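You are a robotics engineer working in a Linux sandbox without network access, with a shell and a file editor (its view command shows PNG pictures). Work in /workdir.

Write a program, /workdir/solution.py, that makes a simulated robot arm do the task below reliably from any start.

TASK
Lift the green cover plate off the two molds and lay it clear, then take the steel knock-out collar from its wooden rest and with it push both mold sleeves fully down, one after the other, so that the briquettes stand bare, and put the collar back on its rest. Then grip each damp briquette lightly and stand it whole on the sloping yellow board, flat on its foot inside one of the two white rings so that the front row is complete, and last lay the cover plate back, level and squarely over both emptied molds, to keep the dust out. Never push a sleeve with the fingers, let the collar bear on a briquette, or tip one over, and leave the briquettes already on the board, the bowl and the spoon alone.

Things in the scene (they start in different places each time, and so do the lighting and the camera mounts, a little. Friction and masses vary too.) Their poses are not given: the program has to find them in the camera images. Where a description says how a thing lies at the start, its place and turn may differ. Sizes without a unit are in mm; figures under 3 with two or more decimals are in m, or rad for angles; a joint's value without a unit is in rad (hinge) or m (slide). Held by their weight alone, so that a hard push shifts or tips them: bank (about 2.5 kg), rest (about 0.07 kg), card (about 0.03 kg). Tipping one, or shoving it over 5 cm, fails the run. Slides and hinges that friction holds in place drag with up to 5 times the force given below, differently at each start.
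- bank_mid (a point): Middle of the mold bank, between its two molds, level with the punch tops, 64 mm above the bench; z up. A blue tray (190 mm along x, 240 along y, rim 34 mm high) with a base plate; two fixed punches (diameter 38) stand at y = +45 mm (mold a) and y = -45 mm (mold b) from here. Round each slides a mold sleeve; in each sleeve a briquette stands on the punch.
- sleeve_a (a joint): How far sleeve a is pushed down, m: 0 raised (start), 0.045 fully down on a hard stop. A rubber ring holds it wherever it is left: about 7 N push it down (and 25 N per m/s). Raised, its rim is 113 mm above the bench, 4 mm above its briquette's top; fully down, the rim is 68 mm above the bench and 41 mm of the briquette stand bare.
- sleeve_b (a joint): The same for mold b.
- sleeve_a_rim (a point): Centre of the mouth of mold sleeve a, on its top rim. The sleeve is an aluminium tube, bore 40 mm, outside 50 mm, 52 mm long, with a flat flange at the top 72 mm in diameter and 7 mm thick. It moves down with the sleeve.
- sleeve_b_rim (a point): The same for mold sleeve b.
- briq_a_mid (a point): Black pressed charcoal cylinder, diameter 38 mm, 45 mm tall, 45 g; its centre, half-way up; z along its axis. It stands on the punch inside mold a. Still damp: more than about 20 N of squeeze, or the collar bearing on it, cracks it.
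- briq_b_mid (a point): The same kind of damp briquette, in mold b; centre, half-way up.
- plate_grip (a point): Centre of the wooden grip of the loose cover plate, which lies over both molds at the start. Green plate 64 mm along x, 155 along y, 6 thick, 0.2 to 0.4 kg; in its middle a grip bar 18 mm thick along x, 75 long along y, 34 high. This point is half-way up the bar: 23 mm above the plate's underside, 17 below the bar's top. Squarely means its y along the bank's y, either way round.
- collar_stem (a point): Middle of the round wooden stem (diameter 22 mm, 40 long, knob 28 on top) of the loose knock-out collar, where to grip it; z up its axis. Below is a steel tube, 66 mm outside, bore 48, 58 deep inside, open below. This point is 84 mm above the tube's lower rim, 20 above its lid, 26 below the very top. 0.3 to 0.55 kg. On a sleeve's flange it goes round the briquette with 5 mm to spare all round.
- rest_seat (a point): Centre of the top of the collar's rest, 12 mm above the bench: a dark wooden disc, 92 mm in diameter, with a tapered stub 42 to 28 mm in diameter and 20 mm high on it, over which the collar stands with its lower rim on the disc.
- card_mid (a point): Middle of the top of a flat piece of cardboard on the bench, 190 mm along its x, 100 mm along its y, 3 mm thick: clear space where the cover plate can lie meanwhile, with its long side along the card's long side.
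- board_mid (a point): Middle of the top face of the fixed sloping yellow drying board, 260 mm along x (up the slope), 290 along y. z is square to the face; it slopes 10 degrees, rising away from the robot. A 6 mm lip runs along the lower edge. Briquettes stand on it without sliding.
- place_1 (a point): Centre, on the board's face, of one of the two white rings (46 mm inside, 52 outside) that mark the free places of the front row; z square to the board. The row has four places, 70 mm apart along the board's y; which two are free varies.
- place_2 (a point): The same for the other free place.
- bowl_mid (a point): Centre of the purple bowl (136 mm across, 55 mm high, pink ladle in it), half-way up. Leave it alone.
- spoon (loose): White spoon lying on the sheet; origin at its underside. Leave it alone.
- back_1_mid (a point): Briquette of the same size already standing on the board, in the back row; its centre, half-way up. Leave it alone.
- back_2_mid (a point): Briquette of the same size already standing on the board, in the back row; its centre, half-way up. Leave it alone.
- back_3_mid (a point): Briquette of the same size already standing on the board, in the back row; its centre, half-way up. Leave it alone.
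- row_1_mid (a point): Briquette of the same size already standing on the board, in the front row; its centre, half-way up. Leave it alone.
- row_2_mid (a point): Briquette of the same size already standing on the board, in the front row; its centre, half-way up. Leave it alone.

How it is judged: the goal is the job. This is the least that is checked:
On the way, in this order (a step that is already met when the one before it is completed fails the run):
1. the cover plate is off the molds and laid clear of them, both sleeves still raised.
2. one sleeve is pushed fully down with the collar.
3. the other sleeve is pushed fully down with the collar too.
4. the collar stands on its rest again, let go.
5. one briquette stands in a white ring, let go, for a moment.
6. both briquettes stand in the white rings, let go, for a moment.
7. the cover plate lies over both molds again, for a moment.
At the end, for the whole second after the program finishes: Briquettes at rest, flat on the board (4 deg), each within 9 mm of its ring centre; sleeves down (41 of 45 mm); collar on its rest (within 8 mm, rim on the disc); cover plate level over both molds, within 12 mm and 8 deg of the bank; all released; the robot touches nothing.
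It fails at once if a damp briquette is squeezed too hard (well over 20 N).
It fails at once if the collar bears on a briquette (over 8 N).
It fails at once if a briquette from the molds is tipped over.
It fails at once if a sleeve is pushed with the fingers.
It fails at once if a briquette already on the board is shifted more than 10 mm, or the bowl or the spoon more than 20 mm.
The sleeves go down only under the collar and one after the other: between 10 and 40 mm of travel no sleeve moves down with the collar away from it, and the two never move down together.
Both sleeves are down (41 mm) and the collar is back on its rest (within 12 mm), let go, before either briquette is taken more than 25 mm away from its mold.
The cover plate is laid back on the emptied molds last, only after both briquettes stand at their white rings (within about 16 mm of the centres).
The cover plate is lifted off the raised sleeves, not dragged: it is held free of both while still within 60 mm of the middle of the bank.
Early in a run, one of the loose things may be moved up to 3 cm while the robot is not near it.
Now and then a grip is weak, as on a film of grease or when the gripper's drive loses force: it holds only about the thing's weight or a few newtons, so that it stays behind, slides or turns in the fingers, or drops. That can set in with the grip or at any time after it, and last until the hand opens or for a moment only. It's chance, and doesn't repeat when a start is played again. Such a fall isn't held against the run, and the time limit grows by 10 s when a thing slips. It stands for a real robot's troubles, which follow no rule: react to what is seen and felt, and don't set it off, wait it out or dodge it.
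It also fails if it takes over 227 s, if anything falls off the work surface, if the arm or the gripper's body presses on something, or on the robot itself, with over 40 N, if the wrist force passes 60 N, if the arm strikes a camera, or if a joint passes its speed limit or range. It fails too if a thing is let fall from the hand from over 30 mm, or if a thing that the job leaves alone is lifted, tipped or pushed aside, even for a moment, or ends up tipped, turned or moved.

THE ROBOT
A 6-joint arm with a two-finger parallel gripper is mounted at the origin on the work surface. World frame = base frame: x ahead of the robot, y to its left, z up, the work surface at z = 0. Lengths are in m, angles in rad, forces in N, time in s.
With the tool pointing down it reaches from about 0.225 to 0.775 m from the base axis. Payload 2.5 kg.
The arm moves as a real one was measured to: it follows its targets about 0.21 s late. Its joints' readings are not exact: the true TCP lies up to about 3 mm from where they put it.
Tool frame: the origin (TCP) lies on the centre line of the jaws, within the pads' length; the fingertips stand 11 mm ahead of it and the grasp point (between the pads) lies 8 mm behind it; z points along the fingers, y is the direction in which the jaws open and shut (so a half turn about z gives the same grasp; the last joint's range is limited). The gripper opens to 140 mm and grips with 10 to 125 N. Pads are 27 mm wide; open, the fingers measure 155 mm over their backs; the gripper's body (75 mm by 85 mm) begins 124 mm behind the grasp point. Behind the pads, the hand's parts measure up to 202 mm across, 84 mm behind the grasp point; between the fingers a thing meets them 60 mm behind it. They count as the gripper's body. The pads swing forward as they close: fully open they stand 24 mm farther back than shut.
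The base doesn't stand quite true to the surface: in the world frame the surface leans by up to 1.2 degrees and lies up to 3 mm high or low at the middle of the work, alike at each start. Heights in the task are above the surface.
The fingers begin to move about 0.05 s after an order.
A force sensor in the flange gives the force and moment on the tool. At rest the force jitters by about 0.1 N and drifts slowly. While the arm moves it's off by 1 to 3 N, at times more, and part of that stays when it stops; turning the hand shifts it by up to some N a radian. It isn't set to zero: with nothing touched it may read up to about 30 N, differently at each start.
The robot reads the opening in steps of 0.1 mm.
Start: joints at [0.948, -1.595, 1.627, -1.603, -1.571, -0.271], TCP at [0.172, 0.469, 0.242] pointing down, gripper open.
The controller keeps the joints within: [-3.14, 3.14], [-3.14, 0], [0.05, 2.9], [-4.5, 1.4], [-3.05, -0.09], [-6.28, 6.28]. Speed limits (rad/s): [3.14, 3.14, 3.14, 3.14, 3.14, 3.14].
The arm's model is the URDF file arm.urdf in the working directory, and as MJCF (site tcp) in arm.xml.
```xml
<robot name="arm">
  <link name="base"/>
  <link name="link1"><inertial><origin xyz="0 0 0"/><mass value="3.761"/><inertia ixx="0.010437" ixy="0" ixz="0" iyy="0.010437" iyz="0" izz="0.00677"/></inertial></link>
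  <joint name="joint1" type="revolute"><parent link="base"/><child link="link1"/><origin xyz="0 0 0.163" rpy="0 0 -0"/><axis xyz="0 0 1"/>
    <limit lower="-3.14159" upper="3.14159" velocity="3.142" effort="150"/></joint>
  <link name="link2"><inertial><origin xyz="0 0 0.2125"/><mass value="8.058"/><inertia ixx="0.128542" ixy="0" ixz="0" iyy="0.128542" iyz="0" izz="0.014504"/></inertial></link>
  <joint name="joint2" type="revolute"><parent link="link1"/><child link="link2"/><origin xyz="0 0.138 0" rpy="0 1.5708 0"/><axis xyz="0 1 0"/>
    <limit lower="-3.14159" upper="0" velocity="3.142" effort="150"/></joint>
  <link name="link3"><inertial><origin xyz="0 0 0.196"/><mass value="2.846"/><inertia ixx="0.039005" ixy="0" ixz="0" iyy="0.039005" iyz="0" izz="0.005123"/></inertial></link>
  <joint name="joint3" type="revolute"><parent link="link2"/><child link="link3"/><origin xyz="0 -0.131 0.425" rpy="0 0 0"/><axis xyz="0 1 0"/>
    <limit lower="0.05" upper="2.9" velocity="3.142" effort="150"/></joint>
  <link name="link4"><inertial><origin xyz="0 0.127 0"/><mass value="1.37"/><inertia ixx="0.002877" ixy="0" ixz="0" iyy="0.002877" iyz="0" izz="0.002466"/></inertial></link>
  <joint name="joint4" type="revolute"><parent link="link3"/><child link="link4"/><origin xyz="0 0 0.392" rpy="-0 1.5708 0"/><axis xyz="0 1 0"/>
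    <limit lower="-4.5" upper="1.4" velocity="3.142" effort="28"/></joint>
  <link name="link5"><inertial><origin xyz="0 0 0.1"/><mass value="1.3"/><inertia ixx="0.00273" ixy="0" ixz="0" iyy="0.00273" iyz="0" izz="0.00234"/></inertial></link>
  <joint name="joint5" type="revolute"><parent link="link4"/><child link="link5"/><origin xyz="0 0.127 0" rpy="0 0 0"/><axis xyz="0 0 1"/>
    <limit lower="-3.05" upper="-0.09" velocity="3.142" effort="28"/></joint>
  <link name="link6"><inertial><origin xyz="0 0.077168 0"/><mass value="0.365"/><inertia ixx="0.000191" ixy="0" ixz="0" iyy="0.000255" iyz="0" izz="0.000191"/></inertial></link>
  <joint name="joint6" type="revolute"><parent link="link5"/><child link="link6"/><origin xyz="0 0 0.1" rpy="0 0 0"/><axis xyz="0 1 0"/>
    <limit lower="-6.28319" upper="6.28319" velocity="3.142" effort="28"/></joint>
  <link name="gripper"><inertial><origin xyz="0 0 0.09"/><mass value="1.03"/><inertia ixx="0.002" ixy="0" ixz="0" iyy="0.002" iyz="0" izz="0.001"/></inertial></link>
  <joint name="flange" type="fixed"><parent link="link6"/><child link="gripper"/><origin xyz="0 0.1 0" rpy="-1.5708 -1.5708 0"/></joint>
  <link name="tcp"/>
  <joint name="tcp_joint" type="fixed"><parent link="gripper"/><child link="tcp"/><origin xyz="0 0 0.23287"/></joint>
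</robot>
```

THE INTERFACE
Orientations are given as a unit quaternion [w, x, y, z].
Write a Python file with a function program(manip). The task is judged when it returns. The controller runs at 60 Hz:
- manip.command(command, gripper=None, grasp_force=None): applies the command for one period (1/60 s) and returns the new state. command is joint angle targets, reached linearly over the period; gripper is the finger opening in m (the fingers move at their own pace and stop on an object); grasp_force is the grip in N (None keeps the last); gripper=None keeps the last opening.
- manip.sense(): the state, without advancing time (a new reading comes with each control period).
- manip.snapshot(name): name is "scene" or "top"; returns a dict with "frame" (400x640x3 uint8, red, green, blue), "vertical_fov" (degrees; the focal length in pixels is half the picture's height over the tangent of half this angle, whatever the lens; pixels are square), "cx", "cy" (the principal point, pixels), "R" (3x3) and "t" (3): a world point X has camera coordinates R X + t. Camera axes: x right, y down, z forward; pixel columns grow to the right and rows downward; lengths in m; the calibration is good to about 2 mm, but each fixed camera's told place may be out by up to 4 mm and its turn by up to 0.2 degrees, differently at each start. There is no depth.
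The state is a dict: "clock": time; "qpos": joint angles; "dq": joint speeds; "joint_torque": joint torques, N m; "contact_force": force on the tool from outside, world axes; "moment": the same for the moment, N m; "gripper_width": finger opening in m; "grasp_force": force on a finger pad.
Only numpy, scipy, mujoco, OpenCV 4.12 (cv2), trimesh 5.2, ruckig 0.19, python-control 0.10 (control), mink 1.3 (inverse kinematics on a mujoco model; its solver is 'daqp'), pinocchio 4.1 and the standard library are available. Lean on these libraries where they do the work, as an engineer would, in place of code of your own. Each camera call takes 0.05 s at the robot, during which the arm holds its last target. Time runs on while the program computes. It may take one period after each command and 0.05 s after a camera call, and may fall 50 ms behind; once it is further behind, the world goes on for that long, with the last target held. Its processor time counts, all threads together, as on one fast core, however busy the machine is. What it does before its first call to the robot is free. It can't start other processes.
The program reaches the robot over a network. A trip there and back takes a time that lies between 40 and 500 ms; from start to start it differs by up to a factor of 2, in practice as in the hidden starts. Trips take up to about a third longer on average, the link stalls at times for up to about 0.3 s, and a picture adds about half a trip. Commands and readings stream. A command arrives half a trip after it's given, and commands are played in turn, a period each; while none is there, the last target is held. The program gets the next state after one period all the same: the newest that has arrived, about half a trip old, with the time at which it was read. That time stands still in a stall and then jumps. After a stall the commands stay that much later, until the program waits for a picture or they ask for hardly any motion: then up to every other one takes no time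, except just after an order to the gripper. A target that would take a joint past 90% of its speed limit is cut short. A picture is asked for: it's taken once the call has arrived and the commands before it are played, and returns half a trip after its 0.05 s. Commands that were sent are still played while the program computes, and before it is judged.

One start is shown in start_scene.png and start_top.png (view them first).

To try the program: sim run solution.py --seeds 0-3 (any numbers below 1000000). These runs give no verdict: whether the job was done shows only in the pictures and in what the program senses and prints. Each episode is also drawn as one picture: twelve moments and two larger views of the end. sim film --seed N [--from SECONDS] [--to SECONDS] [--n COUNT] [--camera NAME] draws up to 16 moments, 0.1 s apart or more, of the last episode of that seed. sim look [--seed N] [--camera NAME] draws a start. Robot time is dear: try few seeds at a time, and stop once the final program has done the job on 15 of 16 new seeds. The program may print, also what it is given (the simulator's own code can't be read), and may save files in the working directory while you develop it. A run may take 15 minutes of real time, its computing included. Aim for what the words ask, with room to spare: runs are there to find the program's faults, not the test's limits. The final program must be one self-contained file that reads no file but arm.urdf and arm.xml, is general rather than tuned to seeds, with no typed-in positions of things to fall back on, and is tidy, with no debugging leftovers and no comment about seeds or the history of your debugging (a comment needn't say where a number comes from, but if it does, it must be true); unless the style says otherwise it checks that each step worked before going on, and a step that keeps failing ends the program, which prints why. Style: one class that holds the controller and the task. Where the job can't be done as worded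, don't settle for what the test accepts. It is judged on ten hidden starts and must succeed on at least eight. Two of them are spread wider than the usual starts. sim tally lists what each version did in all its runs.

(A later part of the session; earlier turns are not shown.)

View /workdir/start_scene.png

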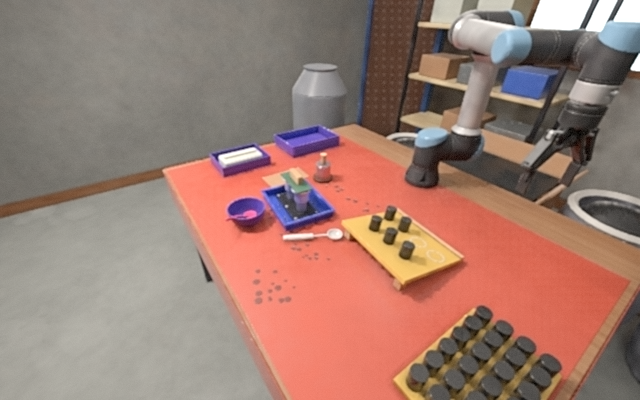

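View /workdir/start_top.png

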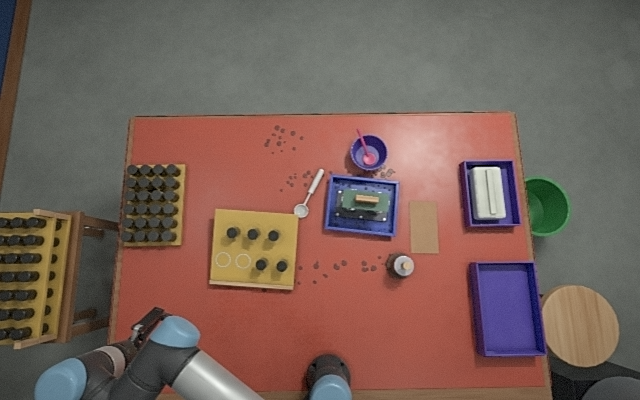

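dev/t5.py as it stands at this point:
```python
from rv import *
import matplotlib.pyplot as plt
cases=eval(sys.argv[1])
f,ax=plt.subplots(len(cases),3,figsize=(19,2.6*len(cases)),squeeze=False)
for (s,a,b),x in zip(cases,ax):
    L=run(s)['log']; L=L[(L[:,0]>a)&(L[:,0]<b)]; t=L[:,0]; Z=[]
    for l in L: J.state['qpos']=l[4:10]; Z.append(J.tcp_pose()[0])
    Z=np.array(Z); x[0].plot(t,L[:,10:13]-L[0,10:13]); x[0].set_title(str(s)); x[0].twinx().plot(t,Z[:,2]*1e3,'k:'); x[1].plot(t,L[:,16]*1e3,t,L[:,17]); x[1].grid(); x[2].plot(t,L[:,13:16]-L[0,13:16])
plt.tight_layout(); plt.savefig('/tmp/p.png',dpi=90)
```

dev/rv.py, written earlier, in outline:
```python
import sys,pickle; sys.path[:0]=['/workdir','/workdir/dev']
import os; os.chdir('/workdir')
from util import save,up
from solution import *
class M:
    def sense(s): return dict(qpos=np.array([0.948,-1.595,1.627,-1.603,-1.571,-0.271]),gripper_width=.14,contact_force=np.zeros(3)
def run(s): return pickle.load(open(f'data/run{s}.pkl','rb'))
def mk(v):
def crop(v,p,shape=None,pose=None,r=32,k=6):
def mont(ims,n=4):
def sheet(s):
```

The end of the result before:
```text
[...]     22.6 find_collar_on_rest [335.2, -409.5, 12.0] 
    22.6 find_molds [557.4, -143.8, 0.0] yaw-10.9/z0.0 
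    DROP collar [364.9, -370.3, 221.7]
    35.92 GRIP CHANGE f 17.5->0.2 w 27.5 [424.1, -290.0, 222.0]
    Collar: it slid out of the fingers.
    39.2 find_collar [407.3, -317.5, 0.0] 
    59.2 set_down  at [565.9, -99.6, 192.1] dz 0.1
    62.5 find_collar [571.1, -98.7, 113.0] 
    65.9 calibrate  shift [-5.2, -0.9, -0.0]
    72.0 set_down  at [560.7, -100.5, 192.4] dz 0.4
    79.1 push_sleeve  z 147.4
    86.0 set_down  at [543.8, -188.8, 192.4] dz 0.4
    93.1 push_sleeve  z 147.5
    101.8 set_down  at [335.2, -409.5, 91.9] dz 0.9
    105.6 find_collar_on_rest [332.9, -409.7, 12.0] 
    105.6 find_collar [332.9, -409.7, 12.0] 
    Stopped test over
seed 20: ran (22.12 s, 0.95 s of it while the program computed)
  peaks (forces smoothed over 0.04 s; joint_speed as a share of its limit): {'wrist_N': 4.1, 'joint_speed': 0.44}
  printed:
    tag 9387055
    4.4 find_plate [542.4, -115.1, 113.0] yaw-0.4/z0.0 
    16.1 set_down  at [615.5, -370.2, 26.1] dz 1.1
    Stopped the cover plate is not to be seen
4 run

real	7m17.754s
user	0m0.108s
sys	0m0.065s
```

```bash
cd /workdir/dev; python3 t5.py "[(15,55,61),(15,65,75),(15,75,84),(15,84,93),(18,92,103)]"; python3 - <<'E'
from rv import *
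ims=[]
V=list(map(mk,run(20)['views'])); v=[v for v in V if v.cam=='top'][-2]; ims.append(crop(v,(.6,-.37,0)))
import copy; w=copy.copy(v); w.rgb=np.dstack([J.green(v)]*3).astype(np.float32); ims.append(crop(w,(.6,-.37,0)))
u,vv=J.project(v,np.array([.615,-.37,0])).astype(int); print((v.rgb[vv-15,u-14:u+14].T*255).astype(int))
V=list(map(mk,run(15)['views']))
for t in (63,100): ims.append(crop(min(V,key=lambda v:abs(v.t-t)),(.475,-.09,.1)))
save('/tmp/a.png',mont(ims))
E
cd ..; sim film --seed 15 --from 66.5 --to 74 --n 6 --camera scene
```

View /tmp/p.png

View /tmp/a.png

View /workdir/pics/part_4_15.png

```text
[[201 203 199 199 193 186 174 187 202 195 189 184 177 159 132 116 115 114 111 116 117 117 119 119 119 120 123 124]
 [108 110 107 110 108 108 107 132 157 158 157 156 153 142 124 116 121 124 123 128 128 127 128 127 125 123 123 121]
 [ 92  95  91  94  91  89  85 107 128 127 125 125 124 116 101  96 103 108 107 112 112 111 111 110 107 105 103 100]]
picture: /workdir/pics/part_4_15.png
```

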